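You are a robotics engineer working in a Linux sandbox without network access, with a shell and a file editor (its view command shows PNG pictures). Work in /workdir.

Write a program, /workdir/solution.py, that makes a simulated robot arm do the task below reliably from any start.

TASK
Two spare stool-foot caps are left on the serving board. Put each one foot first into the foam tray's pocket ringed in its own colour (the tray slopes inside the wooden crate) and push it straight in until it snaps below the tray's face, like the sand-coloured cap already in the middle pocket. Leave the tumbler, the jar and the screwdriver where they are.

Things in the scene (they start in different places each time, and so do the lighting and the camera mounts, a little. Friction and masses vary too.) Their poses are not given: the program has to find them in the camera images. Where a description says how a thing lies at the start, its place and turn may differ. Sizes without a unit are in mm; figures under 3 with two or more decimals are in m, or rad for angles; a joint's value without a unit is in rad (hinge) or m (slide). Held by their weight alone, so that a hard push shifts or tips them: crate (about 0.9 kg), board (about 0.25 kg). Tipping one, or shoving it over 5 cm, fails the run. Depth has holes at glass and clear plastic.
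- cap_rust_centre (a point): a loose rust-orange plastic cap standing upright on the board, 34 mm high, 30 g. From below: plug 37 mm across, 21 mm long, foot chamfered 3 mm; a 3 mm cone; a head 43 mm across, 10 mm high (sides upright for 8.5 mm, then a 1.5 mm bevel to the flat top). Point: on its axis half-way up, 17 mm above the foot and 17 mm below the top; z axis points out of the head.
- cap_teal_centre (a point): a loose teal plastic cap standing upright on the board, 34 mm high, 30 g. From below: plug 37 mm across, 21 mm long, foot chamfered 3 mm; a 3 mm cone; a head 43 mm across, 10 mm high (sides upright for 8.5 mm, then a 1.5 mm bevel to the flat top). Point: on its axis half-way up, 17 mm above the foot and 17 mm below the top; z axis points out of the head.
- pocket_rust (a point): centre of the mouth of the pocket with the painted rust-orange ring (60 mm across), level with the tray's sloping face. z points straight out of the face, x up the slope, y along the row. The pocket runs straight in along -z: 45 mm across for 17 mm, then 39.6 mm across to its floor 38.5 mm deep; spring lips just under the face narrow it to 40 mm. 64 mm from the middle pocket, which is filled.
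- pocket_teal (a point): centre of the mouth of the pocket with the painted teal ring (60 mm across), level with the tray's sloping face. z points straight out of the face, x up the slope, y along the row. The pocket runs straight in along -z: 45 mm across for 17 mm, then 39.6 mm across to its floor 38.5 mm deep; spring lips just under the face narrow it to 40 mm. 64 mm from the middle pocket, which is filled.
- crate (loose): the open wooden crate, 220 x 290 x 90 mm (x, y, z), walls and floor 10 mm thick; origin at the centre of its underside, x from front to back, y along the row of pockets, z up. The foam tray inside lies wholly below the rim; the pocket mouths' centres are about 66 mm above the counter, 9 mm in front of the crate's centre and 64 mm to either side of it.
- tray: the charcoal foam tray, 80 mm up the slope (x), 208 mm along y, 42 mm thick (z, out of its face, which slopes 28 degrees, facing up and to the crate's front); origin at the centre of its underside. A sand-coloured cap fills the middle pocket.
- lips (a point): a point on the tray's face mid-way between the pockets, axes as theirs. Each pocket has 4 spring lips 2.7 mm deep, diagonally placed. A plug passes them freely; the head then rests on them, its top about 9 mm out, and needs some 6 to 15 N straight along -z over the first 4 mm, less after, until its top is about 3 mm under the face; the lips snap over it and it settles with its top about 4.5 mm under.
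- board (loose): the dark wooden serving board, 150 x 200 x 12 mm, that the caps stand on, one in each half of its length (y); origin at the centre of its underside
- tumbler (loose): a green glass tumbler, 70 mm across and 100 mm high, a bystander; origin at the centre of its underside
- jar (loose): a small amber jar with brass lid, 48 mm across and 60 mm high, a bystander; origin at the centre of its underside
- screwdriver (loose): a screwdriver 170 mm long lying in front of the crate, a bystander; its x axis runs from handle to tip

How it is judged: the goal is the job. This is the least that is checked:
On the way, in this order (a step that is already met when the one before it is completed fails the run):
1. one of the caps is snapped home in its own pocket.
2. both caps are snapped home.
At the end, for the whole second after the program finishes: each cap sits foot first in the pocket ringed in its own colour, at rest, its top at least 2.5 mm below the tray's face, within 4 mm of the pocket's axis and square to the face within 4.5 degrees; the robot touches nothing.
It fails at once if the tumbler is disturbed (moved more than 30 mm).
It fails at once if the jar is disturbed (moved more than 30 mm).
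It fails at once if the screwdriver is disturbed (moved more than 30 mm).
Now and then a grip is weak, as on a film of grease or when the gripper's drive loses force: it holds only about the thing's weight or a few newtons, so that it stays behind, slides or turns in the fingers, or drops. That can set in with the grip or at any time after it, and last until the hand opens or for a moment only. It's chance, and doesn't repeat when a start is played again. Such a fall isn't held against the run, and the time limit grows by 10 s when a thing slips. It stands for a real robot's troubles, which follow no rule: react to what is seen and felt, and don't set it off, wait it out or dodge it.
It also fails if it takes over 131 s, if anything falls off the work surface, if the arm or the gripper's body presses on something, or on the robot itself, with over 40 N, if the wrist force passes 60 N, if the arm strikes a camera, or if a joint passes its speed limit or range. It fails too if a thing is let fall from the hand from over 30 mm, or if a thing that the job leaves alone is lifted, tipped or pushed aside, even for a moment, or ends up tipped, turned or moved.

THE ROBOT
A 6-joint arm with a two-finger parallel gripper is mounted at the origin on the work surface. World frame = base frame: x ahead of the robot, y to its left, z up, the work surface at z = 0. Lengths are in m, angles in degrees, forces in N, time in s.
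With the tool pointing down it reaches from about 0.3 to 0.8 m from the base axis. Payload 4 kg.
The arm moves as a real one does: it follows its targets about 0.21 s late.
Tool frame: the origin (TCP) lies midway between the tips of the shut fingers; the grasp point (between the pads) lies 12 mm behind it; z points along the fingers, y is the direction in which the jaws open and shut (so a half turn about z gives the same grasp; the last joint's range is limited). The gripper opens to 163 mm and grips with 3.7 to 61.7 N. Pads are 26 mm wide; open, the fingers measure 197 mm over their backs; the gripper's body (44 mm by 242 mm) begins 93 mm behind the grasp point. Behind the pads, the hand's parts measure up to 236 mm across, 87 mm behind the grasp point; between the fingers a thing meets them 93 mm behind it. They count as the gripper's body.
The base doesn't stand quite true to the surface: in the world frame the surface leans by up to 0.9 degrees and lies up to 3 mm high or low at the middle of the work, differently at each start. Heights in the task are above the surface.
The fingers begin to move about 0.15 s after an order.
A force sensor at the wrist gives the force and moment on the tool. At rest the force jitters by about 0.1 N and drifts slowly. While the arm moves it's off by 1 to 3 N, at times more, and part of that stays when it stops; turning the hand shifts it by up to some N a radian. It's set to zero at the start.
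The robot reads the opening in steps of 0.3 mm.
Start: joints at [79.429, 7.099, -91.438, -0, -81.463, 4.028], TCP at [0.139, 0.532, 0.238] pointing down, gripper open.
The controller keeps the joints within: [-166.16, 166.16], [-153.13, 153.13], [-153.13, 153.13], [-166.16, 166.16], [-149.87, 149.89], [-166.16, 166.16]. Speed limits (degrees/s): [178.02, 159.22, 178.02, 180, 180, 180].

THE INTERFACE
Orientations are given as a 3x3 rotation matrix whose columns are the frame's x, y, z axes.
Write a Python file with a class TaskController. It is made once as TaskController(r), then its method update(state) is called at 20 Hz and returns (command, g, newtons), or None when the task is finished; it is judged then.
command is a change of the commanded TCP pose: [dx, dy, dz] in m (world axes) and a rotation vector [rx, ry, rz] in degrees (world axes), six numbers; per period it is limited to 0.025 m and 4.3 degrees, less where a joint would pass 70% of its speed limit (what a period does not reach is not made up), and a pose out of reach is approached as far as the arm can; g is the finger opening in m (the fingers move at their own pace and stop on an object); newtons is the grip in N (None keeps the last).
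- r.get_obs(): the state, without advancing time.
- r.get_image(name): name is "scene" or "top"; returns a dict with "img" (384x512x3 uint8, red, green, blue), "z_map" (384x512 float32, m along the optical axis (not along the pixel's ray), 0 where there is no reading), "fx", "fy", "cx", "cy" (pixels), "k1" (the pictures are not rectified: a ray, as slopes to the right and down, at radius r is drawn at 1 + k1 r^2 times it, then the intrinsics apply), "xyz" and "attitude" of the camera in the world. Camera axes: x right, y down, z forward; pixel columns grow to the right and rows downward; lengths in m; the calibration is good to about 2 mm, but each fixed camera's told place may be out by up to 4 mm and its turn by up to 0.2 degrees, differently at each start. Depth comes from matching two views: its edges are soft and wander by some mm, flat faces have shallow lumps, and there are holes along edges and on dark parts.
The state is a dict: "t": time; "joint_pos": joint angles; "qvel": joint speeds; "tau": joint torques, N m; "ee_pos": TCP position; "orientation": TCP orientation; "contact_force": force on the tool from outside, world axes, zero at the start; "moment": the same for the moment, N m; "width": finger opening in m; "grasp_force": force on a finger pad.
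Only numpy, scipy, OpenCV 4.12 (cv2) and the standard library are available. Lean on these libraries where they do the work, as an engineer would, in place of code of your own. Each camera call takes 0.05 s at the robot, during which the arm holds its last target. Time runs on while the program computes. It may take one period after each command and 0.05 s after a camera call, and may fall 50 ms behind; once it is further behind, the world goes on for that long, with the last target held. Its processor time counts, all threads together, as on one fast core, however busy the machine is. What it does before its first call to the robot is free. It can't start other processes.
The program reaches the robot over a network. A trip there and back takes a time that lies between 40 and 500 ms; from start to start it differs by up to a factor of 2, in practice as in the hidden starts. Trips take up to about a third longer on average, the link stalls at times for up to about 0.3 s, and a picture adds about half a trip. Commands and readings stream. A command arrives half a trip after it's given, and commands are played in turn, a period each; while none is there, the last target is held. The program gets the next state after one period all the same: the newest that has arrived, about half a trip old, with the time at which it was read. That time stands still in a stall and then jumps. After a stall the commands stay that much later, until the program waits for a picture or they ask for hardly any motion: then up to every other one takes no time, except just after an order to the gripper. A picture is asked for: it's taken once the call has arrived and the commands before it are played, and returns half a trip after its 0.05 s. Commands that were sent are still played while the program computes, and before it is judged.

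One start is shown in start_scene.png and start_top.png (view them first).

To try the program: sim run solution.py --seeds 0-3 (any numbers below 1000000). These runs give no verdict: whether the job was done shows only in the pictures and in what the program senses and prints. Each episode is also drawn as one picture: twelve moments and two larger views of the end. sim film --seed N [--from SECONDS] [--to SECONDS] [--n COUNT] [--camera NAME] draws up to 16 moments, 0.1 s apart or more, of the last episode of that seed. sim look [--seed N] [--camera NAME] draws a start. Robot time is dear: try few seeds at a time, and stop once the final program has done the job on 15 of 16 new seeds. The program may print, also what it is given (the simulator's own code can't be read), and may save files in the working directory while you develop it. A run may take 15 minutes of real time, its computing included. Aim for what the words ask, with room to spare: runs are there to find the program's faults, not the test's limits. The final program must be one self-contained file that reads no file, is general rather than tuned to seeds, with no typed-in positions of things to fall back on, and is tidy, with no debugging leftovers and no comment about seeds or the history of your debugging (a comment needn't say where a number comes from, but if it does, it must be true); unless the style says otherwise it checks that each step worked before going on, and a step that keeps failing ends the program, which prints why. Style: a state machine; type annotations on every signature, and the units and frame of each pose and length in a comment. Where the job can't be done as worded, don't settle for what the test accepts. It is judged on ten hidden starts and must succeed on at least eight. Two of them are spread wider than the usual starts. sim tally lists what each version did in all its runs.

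View /workdir/start_scene.png

View /workdir/start_top.png

```bash
cd /workdir; ls -la; sim --help; sim run --help; sim film --help; sim look --help; python3 -c "import sys;print(sys.version)"; nproc
```

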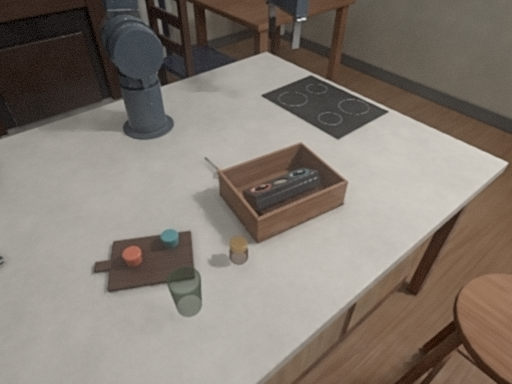

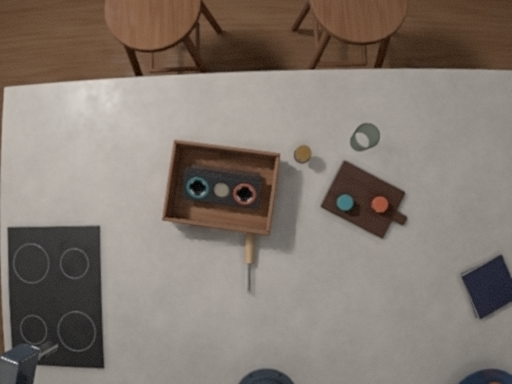

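```text
total 492
drwxr-xr-x  3 agent agent   4096 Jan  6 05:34 .
drwxr-xr-x 23 root  root    4096 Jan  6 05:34 ..
drwxr-xr-x  2 agent agent   4096 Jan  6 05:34 pics
-rw-r--r--  1 agent agent 256760 Jan  1  1970 start_scene.png
-rw-r--r--  1 agent agent 231150 Jan  1  1970 start_top.png
usage: sim [-h] {run,look,film,tally} ...

positional arguments:
  {run,look,film,tally}

options:
  -h, --help            show this help message and exit
usage: sim run [-h] [--seeds SEEDS] [--film] program

positional arguments:
  program

options:
  -h, --help     show this help message and exit
  --seeds SEEDS
  --film
usage: sim film [-h] [--seed SEED] [--from START] [--to STOP] [--n N]
                [--camera CAMERA]

options:
  -h, --help       show this help message and exit
  --seed SEED
  --from START
  --to STOP
  --n N
  --camera CAMERA
usage: sim look [-h] [--seed SEED] [--camera CAMERA]

options:
  -h, --help       show this help message and exit
  --seed SEED
  --camera CAMERA
3.13.15 (main, Aug  5 2026, 12:25:43) [GCC 15.3.0]
4
```

```bash
cd /workdir; mkdir -p dev data; cat > dev/cap.py <<'E'
import numpy as np, pickle, time, os
class TaskController:
    def __init__(s,r): s.r=r
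    def update(s,st):
        d={'st':st,'top':[],'scene':[]}
        for i in range(6):
            d['top'].append(s.r.get_image('top'))
        for i in range(3):
            d['scene'].append(s.r.get_image('scene'))
        print(s.r.get_obs())
        for n in ('top','scene'):
            print({k:v for k,v in d[n][0].items() if k not in('img','z_map')})
        nm='data/c_%s.pkl'%abs(hash(tuple(np.ravel(d['top'][0]['xyz']).tolist())))
        print(nm)
        pickle.dump(d,open(nm,'wb'))
        return None
E
time sim run dev/cap.py --seeds 0-7; ls -la data pics
```

```text
seed 0: ran (7.41 s)
  peaks (forces smoothed over 0.04 s; joint_speed as a share of its limit): {'wrist_N': 0.05, 'joint_speed': 0.0}
  printed:
    {'t': 5.9083, 'joint_pos': array([ 7.94288752e+01,  7.12496040e+00, -9.14383388e+01,  2.53072251e-03,
           -8.14626819e+01,  4.02772840e+00]), 'qvel': array([-0.01810964, -0.00430962,  0.04690347, -0.01782175, -0.03798455,
            0.01360377]), 'tau': array([ 2.62146594e-02, -2.91147727e+01,  3.02534990e+01, -8.30479856e-01,
           -1.94989133e-02,  1.24234289e-02]), 'ee_pos': array([0.13859431, 0.5322097 , 0.23824088]), 'orientation': array([[ 2.52056315e-01,  9.67712560e-01, -1.26127784e-04],
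           [ 9.67712461e-01, -2.52056346e-01, -4.37746036e-04],
           [-4.55403645e-04, -1.17187758e-05, -9.99999896e-01]]), 'contact_force': array([ 0.03964349,  0.04416323, -0.12783777]), 'moment': array([0.00682093, 0.00886929, 0.00505964]), 'grasp_force': 0.0, 'width': 0.163344}
    {'fx': 424.0253912035274, 'fy': 424.0253912035274, 'cx': 249.6715497017569, 'cy': 190.6883761933617, 'k1': -0.1458975467674221, 'xyz': array([ 0.50582739, -0.00791414,  1.2080988 ]), 'attitude': array([[-0.00593241, -0.99720168,  0.07452256],
           [-0.99996422,  0.00636524,  0.00557191],
           [-0.00603068, -0.07448684, -0.99720376]])}
    {'fx': 369.72702073724946, 'fy': 369.72702073724946, 'cx': 252.86475048513032, 'cy': 193.68287953303272, 'k1': 0.015275666423358434, 'xyz': array([ 1.16309642, -0.47661635,  0.7653519 ]), 'attitude': array([[ 0.63699156,  0.52592224, -0.5636023 ],
           [ 0.77082641, -0.42671502,  0.47301262],
           [ 0.00827029, -0.73574458, -0.67720862]])}
    data/c_1291397400849154775.pkl
seed 1: ran (8.75 s)
  peaks (forces smoothed over 0.04 s; joint_speed as a share of its limit): {'wrist_N': 0.03, 'joint_speed': 0.0}
  printed:
    {'t': 7.2, 'joint_pos': array([ 7.94294955e+01,  7.12452538e+00, -9.14392919e+01,  2.80306034e-03,
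           -8.14630609e+01,  4.02820797e+00]), 'qvel': array([-0.02185342, -0.00910472,  0.03148668, -0.0100681 ,  0.06053826,
           -0.00518952]), 'tau': array([-4.05576619e-01, -2.87573098e+01,  3.03339446e+01, -8.68951188e-01,
            2.81646248e-02, -1.62890098e-02]), 'ee_pos': array([0.13858535, 0.53220283, 0.23823641]), 'orientation': array([[ 2.52054620e-01,  9.67713000e-01, -1.33616230e-04],
           [ 9.67712895e-01, -2.52054655e-01, -4.52277362e-04],
           [-4.71353276e-04, -1.53035503e-05, -9.99999889e-01]]), 'contact_force': array([-0.17590849,  0.0221558 ,  0.05290943]), 'moment': array([ 0.00226812, -0.00272053, -0.00418492]), 'grasp_force': 0.0, 'width': 0.163344}
    {'fx': 424.0253912035274, 'fy': 424.0253912035274, 'cx': 249.6715497017569, 'cy': 190.6883761933617, 'k1': -0.1458975467674221, 'xyz': array([0.50574909, 0.01300074, 1.22909802]), 'attitude': array([[-2.02103412e-02, -9.97197780e-01,  7.20286703e-02],
           [-9.99795750e-01,  2.01576554e-02, -1.45836354e-03],
           [ 2.34776424e-06, -7.20434325e-02, -9.97401496e-01]])}
    {'fx': 369.72702073724946, 'fy': 369.72702073724946, 'cx': 252.86475048513032, 'cy': 193.68287953303272, 'k1': 0.015275666423358434, 'xyz': array([ 1.17384286, -0.49161071,  0.72341656]), 'attitude': array([[ 0.65572179,  0.48664175, -0.57724236],
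           [ 0.75500013, -0.42460696,  0.49968364],
           [-0.0019342 , -0.7634715 , -0.64583862]])}
    data/c_4771274150186170463.pkl
seed 2: ran (6.97 s)
  peaks (forces smoothed over 0.04 s; joint_speed as a share of its limit): {'wrist_N': 0.04, 'joint_speed': 0.0}
  printed:
    {'t': 5.475, 'joint_pos': array([ 7.94292716e+01,  7.09537179e+00, -9.14402991e+01,  2.69718171e-03,
           -8.14631786e+01,  4.02811976e+00]), 'qvel': array([-0.05832025, -0.02918213, -0.01183097,  0.00855275,  0.05170918,
           -0.01938324]), 'tau': array([ 8.69470086e-02, -3.90675535e+01,  3.03488792e+01, -8.26699672e-01,
           -1.78640421e-02,  2.10584862e-02]), 'ee_pos': array([0.13859208, 0.5322238 , 0.2385068 ]), 'orientation': array([[ 2.52056667e-01,  9.67712475e-01, -4.20792228e-05],
           [ 9.67712476e-01, -2.52056666e-01,  2.82805360e-05],
           [ 1.67610790e-05, -4.78488865e-05, -9.99999999e-01]]), 'contact_force': array([ 0.24749069, -0.09354804,  0.19943736]), 'moment': array([-0.0042237 ,  0.01203575, -0.00858457]), 'grasp_force': 0.0, 'width': 0.163344}
    {'fx': 424.0253912035274, 'fy': 424.0253912035274, 'cx': 249.6715497017569, 'cy': 190.6883761933617, 'k1': -0.1458975467674221, 'xyz': array([0.49690995, 0.01709217, 1.23054952]), 'attitude': array([[ 0.01486383, -0.99654229,  0.0817467 ],
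           [-0.99976122, -0.01612186, -0.01475094],
           [ 0.01601784, -0.08150792, -0.99654397]])}
    {'fx': 369.72702073724946, 'fy': 369.72702073724946, 'cx': 252.86475048513032, 'cy': 193.68287953303272, 'k1': 0.015275666423358434, 'xyz': array([ 1.18085192, -0.47349613,  0.75059894]), 'attitude': array([[ 0.63225168,  0.52040367, -0.57396676],
           [ 0.77471434, -0.43296179,  0.46082727],
           [-0.00868947, -0.73601909, -0.67690501]])}
    data/c_1072228253442617889.pkl
seed 3: ran (8.78 s)
  peaks (forces smoothed over 0.04 s; joint_speed as a share of its limit): {'wrist_N': 0.05, 'joint_speed': 0.0}
  printed:
    {'t': 7.2333, 'joint_pos': array([ 7.94288754e+01,  7.12471086e+00, -9.14389902e+01,  2.80955964e-03,
           -8.14624865e+01,  4.02748177e+00]), 'qvel': array([-0.02561724, -0.00166685, -0.03381333,  0.00827477,  0.03845039,
           -0.06729439]), 'tau': array([ 4.29487113e-01, -2.91177289e+01,  3.02676415e+01, -8.01483211e-01,
           -1.24497017e-02, -1.82068822e-02]), 'ee_pos': array([0.13859207, 0.53220669, 0.23823728]), 'orientation': array([[ 2.52052845e-01,  9.67713463e-01, -1.31519969e-04],
           [ 9.67713363e-01, -2.52052879e-01, -4.40406043e-04],
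           [-4.59336844e-04, -1.62680356e-05, -9.99999894e-01]]), 'contact_force': array([-0.13205042, -0.10550462, -0.05193955]), 'moment': array([ 0.01330706, -0.01507251,  0.02193099]), 'grasp_force': 0.0, 'width': 0.163344}
    {'fx': 424.0253912035274, 'fy': 424.0253912035274, 'cx': 249.6715497017569, 'cy': 190.6883761933617, 'k1': -0.1458975467674221, 'xyz': array([0.49509717, 0.00766499, 1.22901971]), 'attitude': array([[ 0.02351142, -0.99763592,  0.06457391],
           [-0.99962561, -0.02255585,  0.01548766],
           [-0.01399453, -0.06491387, -0.99779274]])}
    {'fx': 369.72702073724946, 'fy': 369.72702073724946, 'cx': 252.86475048513032, 'cy': 193.68287953303272, 'k1': 0.015275666423358434, 'xyz': array([ 1.17013456, -0.48482716,  0.76007427]), 'attitude': array([[ 0.63521043,  0.53156912, -0.56030527],
           [ 0.77229707, -0.429595  ,  0.4679801 ],
           [ 0.00805943, -0.72998795, -0.68341249]])}
    data/c_3735188026421875715.pkl
seed 4: ran (8.69 s)
  peaks (forces smoothed over 0.04 s; joint_speed as a share of its limit): {'wrist_N': 0.03, 'joint_speed': 0.0}
  printed:
    {'t': 7.15, 'joint_pos': array([ 7.94296490e+01,  7.09517083e+00, -9.14402740e+01,  2.71853842e-03,
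           -8.14635712e+01,  4.02740981e+00]), 'qvel': array([ 0.00562118,  0.01320822,  0.00191701, -0.01298213,  0.00048922,
           -0.00248254]), 'tau': array([-2.62582083e-01, -3.85183663e+01,  3.03652347e+01, -8.49154943e-01,
           -4.91785055e-03,  1.57496698e-03]), 'ee_pos': array([0.13858809, 0.53222281, 0.23850893]), 'orientation': array([[ 2.52038355e-01,  9.67717245e-01, -4.29754739e-05],
           [ 9.67717246e-01, -2.52038354e-01,  2.54881293e-05],
           [ 1.38338345e-05, -4.80120934e-05, -9.99999999e-01]]), 'contact_force': array([0.01873555, 0.02207927, 0.15049764]), 'moment': array([-0.00521036,  0.00253573, -0.01224781]), 'grasp_force': 0.0, 'width': 0.163344}
    {'fx': 424.0253912035274, 'fy': 424.0253912035274, 'cx': 249.6715497017569, 'cy': 190.6883761933617, 'k1': -0.1458975467674221, 'xyz': array([0.5020121 , 0.00244533, 1.23620881]), 'attitude': array([[ 0.01324257, -0.99676702,  0.0792473 ],
           [-0.99983908, -0.01224074,  0.01311433],
           [-0.01210188, -0.07940822, -0.99676872]])}
    {'fx': 369.72702073724946, 'fy': 369.72702073724946, 'cx': 252.86475048513032, 'cy': 193.68287953303272, 'k1': 0.015275666423358434, 'xyz': array([ 1.18584283, -0.45387187,  0.75261827]), 'attitude': array([[ 0.62782905,  0.50227654, -0.59459983],
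           [ 0.77818485, -0.42085248,  0.46616685],
           [-0.01609414, -0.75538167, -0.65508741]])}
    data/c_7071100345799095627.pkl
seed 5: ran (7.65 s)
  peaks (forces smoothed over 0.04 s; joint_speed as a share of its limit): {'wrist_N': 0.02, 'joint_speed': 0.0}
  printed:
    {'t': 6.1417, 'joint_pos': array([ 7.94288893e+01,  7.12497778e+00, -9.15045289e+01,  2.82635194e-03,
           -8.14633832e+01,  4.02801435e+00]), 'qvel': array([0.03376506, 0.00529541, 0.02872632, 0.04203003, 0.01850764,
           0.02818972]), 'tau': array([-1.84386719e-02, -2.92925099e+01,  2.33911583e+01, -8.71176727e-01,
           -3.46374064e-02, -3.55674409e-02]), 'ee_pos': array([0.13850295, 0.53173042, 0.23765883]), 'orientation': array([[ 2.52061426e-01,  9.67711175e-01, -3.45379189e-04],
           [ 9.67709880e-01, -2.52061654e-01, -1.58476807e-03],
           [-1.62065462e-03,  6.52320458e-05, -9.99998685e-01]]), 'contact_force': array([ 0.01982009, -0.00693119, -0.07851409]), 'moment': array([-0.0064934 ,  0.00068483,  0.00391305]), 'grasp_force': 0.0, 'width': 0.163344}
    {'fx': 424.0253912035274, 'fy': 424.0253912035274, 'cx': 249.6715497017569, 'cy': 190.6883761933617, 'k1': -0.1458975467674221, 'xyz': array([0.49973551, 0.00877278, 1.21874332]), 'attitude': array([[-0.01485092, -0.99750047,  0.0690816 ],
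           [-0.99987864,  0.01449009, -0.00572141],
           [ 0.00470611, -0.06915818, -0.99759461]])}
    {'fx': 369.72702073724946, 'fy': 369.72702073724946, 'cx': 252.86475048513032, 'cy': 193.68287953303272, 'k1': 0.015275666423358434, 'xyz': array([ 1.16847556, -0.49334205,  0.74610609]), 'attitude': array([[ 0.64201054,  0.52119054, -0.56230142],
           [ 0.76628577, -0.41221447,  0.492834  ],
           [ 0.02507164, -0.7472882 , -0.66402693]])}
    data/c_7788267298351052963.pkl
seed 6: ran (6.43 s)
  peaks (forces smoothed over 0.04 s; joint_speed as a share of its limit): {'wrist_N': 0.02, 'joint_speed': 0.0}
  printed:
    {'t': 4.9583, 'joint_pos': array([ 7.94297312e+01,  7.12473800e+00, -9.15039570e+01,  2.98531834e-03,
           -8.14635395e+01,  4.02804420e+00]), 'qvel': array([ 2.26818967e-02,  3.14392126e-02,  2.37946852e-02,  5.58531482e-05,
           -2.02637104e-02,  8.62384362e-03]), 'tau': array([-3.69718113e-01, -2.88941486e+01,  2.35030615e+01, -8.22735826e-01,
           -6.71514872e-03,  1.60853967e-02]), 'ee_pos': array([0.13849485, 0.53173605, 0.237666  ]), 'orientation': array([[ 2.52048112e-01,  9.67714643e-01, -3.45954725e-04],
           [ 9.67713366e-01, -2.52048342e-01, -1.57302492e-03],
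           [-1.60943656e-03,  6.16929501e-05, -9.99998703e-01]]), 'contact_force': array([ 0.02889483,  0.10672115, -0.0765896 ]), 'moment': array([ 0.01674323, -0.00268167, -0.01110691]), 'grasp_force': 0.0, 'width': 0.163344}
    {'fx': 424.0253912035274, 'fy': 424.0253912035274, 'cx': 249.6715497017569, 'cy': 190.6883761933617, 'k1': -0.1458975467674221, 'xyz': array([ 0.54051312, -0.00519964,  1.22338593]), 'attitude': array([[ 0.01194885, -0.99882102,  0.04705096],
           [-0.99992782, -0.01187648,  0.00181742],
           [-0.00125648, -0.04706928, -0.99889084]])}
    {'fx': 369.72702073724946, 'fy': 369.72702073724946, 'cx': 252.86475048513032, 'cy': 193.68287953303272, 'k1': 0.015275666423358434, 'xyz': array([ 1.172185  , -0.47966917,  0.75458567]), 'attitude': array([[ 0.64890165,  0.50366331, -0.57030687],
           [ 0.76086864, -0.43186509,  0.48432577],
           [-0.00235851, -0.7482084 , -0.66345959]])}
    data/c_3745276378644417441.pkl
seed 7: ran (5.66 s)
  peaks (forces smoothed over 0.04 s; joint_speed as a share of its limit): {'wrist_N': 0.03, 'joint_speed': 0.0}
  printed:
    {'t': 4.2167, 'joint_pos': array([ 7.94286587e+01,  7.12501894e+00, -9.14394137e+01,  2.74769857e-03,
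           -8.14626761e+01,  4.02768417e+00]), 'qvel': array([-0.02369385,  0.00310322, -0.04298196,  0.02399271,  0.04375117,
            0.00892983]), 'tau': array([ 2.30679477e-01, -2.93298978e+01,  3.01929217e+01, -8.12157000e-01,
           -4.74163105e-02, -1.54330314e-02]), 'ee_pos': array([0.13859361, 0.53220164, 0.23823067]), 'orientation': array([[ 2.52059767e-01,  9.67711659e-01, -1.33421552e-04],
           [ 9.67711552e-01, -2.52059802e-01, -4.56405586e-04],
           [-4.75299217e-04, -1.40720918e-05, -9.99999887e-01]]), 'contact_force': array([-0.15614489,  0.11752254, -0.12335085]), 'moment': array([-0.00644179,  0.01421326, -0.01058257]), 'grasp_force': 0.0, 'width': 0.163344}
    {'fx': 424.0253912035274, 'fy': 424.0253912035274, 'cx': 249.6715497017569, 'cy': 190.6883761933617, 'k1': -0.1458975467674221, 'xyz': array([ 0.47926455, -0.011143  ,  1.21219101]), 'attitude': array([[ 0.02905195, -0.99531089,  0.0922617 ],
           [-0.99923608, -0.02650439,  0.02871885],
           [-0.02613884, -0.09302555, -0.99532056]])}
    {'fx': 369.72702073724946, 'fy': 369.72702073724946, 'cx': 252.86475048513032, 'cy': 193.68287953303272, 'k1': 0.015275666423358434, 'xyz': array([ 1.1525456 , -0.49792409,  0.72837183]), 'attitude': array([[ 0.66606054,  0.4911053 , -0.56140799],
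           [ 0.74584974, -0.44704554,  0.49382026],
           [-0.00845719, -0.7476402 , -0.66405016]])}
    data/c_6218401759132556859.pkl
8 run
data:
total 96808
drwxr-xr-x 2 agent agent     4096 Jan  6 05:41 .
drwxr-xr-x 5 agent agent     4096 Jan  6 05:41 ..
-rw-r--r-- 1 agent agent 12390062 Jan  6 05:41 c_1072228253442617889.pkl
-rw-r--r-- 1 agent agent 12390062 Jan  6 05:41 c_1291397400849154775.pkl
-rw-r--r-- 1 agent agent 12390062 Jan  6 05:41 c_3735188026421875715.pkl
-rw-r--r-- 1 agent agent 12390062 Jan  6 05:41 c_3745276378644417441.pkl
-rw-r--r-- 1 agent agent 12390062 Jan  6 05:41 c_4771274150186170463.pkl
-rw-r--r-- 1 agent agent 12390062 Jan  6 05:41 c_6218401759132556859.pkl
-rw-r--r-- 1 agent agent 12390062 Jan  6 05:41 c_7071100345799095627.pkl
-rw-r--r-- 1 agent agent 12390062 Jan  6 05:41 c_7788267298351052963.pkl

pics:
total 8
drwxr-xr-x 2 agent agent 4096 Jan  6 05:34 .
drwxr-xr-x 5 agent agent 4096 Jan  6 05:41 ..

real	0m15.396s
user	0m0.026s
sys	0m0.009s
```

```bash
cd /workdir/data; i=0; for h in 1291397400849154775 4771274150186170463 1072228253442617889 3735188026421875715 7071100345799095627 7788267298351052963 3745276378644417441 6218401759132556859; do mv c_$h.pkl s$i.pkl; i=$((i+1)); done; cd ..
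cat > dev/v.py <<'E'
import pickle,numpy as np,cv2
D=[pickle.load(open(f'data/s{i}.pkl','rb')) for i in range(8)]
for n in('top','scene'):
    im=[d[n][0]['img'] for d in D]+[np.zeros((384,512,3),np.uint8)]
    cv2.imwrite(f'dev/{n}.png',np.vstack([np.hstack(im[i:i+3]) for i in(0,3,6)])[...,::-1])
E
python3 dev/v.py
```

View /workdir/dev/top.png

View /workdir/dev/scene.png

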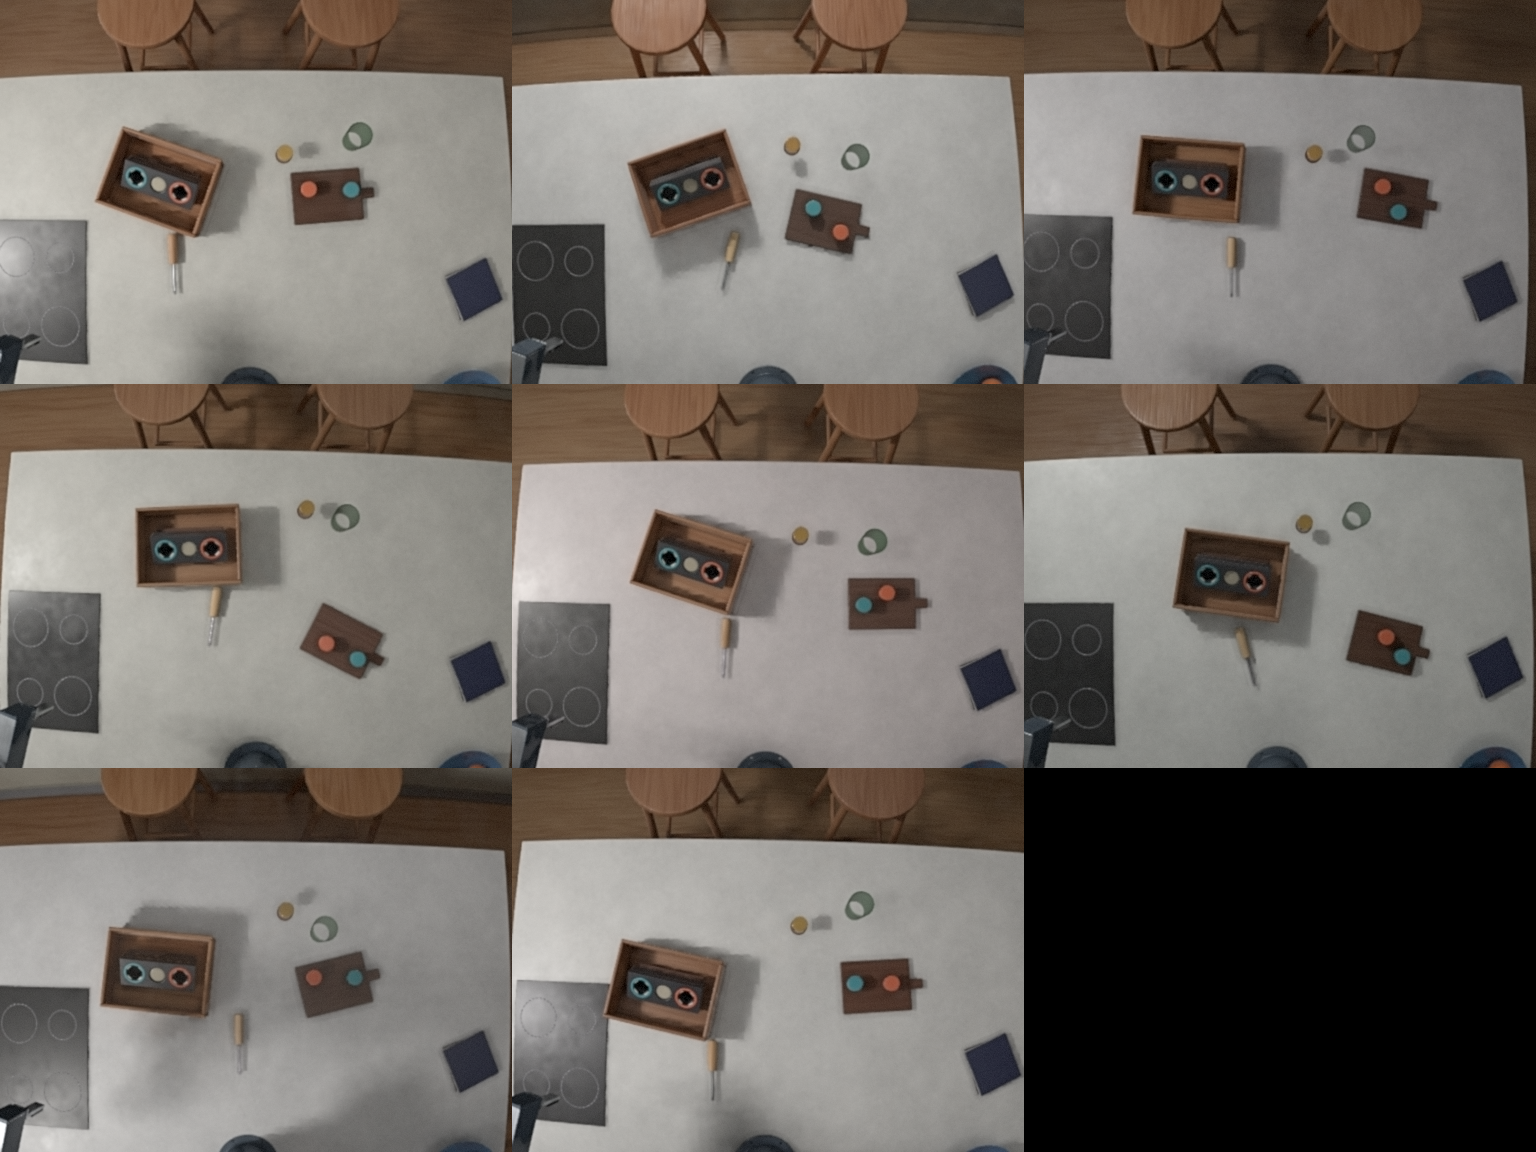

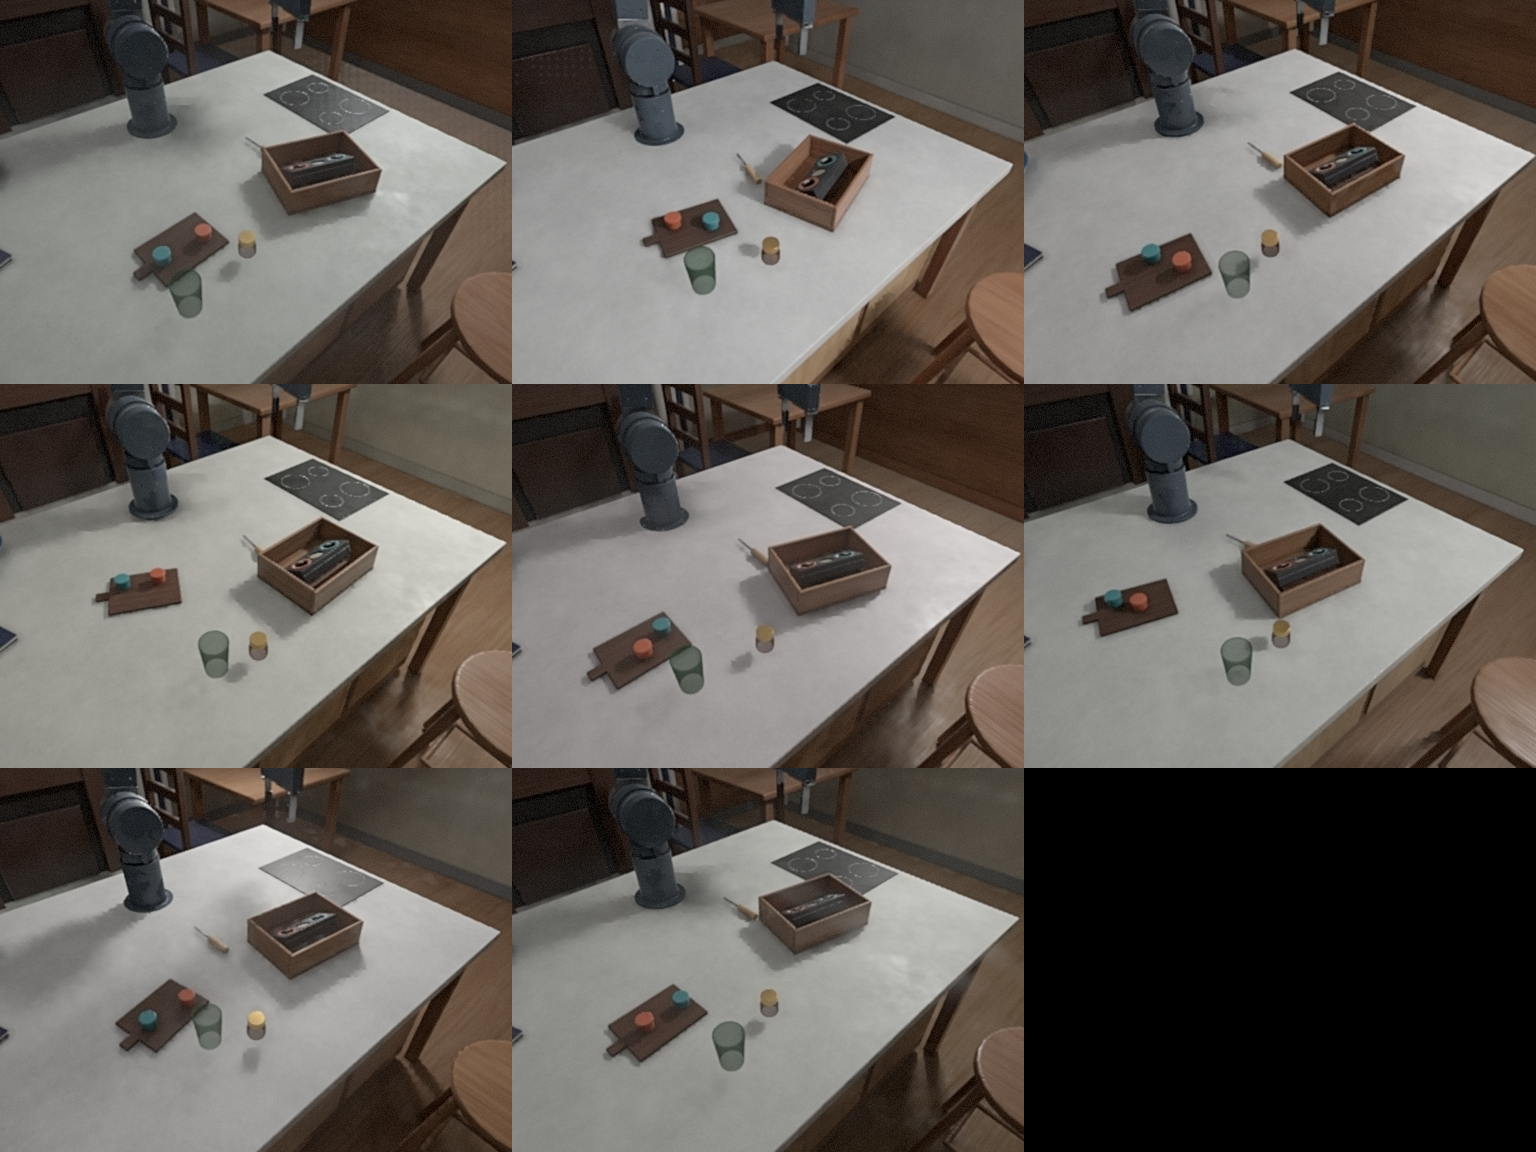

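```bash
cd /workdir; cat > dev/v2.py <<'E'
import pickle,numpy as np,cv2
D=[pickle.load(open(f'data/s{i}.pkl','rb')) for i in range(8)]
def cloud(c,z=None):
    v,u=np.mgrid[:384,:512]; x=(u-c['cx'])/c['fx']; y=(v-c['cy'])/c['fy']
    a,b=x,y
    for _ in range(20):
        s=1+c['k1']*(a*a+b*b); a,b=x/s,y/s
    z=c['z_map'] if z is None else z
    return (np.dstack([a,b,np.ones_like(a)])*z[...,None])@c['attitude'].T+c['xyz']
rows=[]
for i,d in enumerate(D):
  for n in('top','scene'):
    c=d[n][0];P=cloud(c)
    m=(c['z_map']>0)&(abs(P[...,2])<.03)&(P[...,0]>.25)&(P[...,0]<.85)&(abs(P[...,1])<.5)
    Q=P[m]
    for t in(.01,.006,.004,.004):
        A=np.c_[Q[:,:2]-[.55,0],np.ones(len(Q))];k=np.linalg.lstsq(A,Q[:,2],rcond=None)[0];r=Q[:,2]-A@k;Q=Q[abs(r)<t]
    dz=(d[n][1]['z_map']-c['z_map'])[m&(d[n][1]['z_map']>0)]
    print(i,n,np.degrees(k[:2]).round(2),(k[2]*1e3).round(1),'res',(r.std()*1e3).round(2),'frame',(dz.std()*1e3).round(2),dz.mean()*1e3,'img',(d[n][1]['img'].astype(float)-c['img']).std(), abs(d[n][1]['xyz']-c['xyz']).max())
    if n=='top' and i in(0,1,5,6):
        H=P[...,2]-((P[...,:2]-[.55,0])@k[:2]+k[2])
        h=cv2.applyColorMap(np.clip((H+.01)/.11*255,0,255).astype(np.uint8),cv2.COLORMAP_TURBO);h[c['z_map']==0]=0
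        rows.append(cv2.resize(np.hstack([c['img'][110:300,90:420,::-1],h[110:300,90:420]]),None,fx=2.5,fy=2.5,interpolation=cv2.INTER_NEAREST))
cv2.imwrite('dev/a.png',np.vstack(rows))
cs=[(158,185),(178,186),(165,182),(189,165),(179,181),(207,194),(157,207),(152,224)]
T=[cv2.resize(d['top'][0]['img'][v-25:v+25,u-45:u+45,::-1],None,fx=8,fy=8,interpolation=cv2.INTER_NEAREST) for d,(u,v) in zip(D,cs)]
cv2.imwrite('dev/b.png',np.vstack([np.hstack(T[i:i+2]) for i in range(0,8,2)]))
E
python3 dev/v2.py
```

View /workdir/dev/a.png

View /workdir/dev/b.png

```text
0 top [-0.04  0.57] 9.2 res 1.98 frame 3.54 0.009947556 img 2.0379381793916878 0.0
0 scene [-0.33  0.68] 7.2 res 1.71 frame 3.12 -0.0952888 img 3.6422601445947875 0.0
1 top [-0.77  0.16] -1.9 res 2.0 frame 3.81 -0.044552177 img 2.12605982727746 0.0
1 scene [-0.75  0.1 ] -0.8 res 1.68 frame 3.24 -0.22022624 img 3.233988380042956 0.0
2 top [0.31 0.62] 0.1 res 2.0 frame 3.75 -0.068964586 img 2.454308552833056 0.0
2 scene [0.1  0.85] -1.6 res 1.69 frame 3.17 0.034174398 img 3.695139560918098 0.0
3 top [0.82 0.13] -2.2 res 2.01 frame 3.77 0.028510002 img 2.136022882892576 0.0
3 scene [0.89 0.22] -5.1 res 1.69 frame 3.18 0.23315449 img 3.2336215029721918 0.0
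4 top [-0.59 -0.17] 2.2 res 2.01 frame 3.75 0.019393122 img 2.1246862962960407 0.0
4 scene [-0.66 -0.04] 8.0 res 1.71 frame 3.2 0.15677156 img 3.5969742869289427 0.0
5 top [-0.07  0.75] 0.3 res 2.0 frame 3.63 0.07704931 img 2.4326271099204066 0.0
5 scene [-0.18  0.73] -1.6 res 1.69 frame 3.18 0.03314103 img 3.535961378481811 0.0
6 top [-0.64 -0.04] 0.4 res 2.01 frame 3.74 -0.063919626 img 2.304870735376346 0.0
6 scene [-0.65  0.18] 7.8 res 1.7 frame 3.05 0.034657914 img 3.5311920553014886 0.0
7 top [0.5  0.67] 3.0 res 2.0 frame 3.61 0.05978876 img 2.167966763601214 0.0
7 scene [0.23 0.76] 4.0 res 1.7 frame 3.02 0.036263086 img 3.7328717757039973 0.0
```

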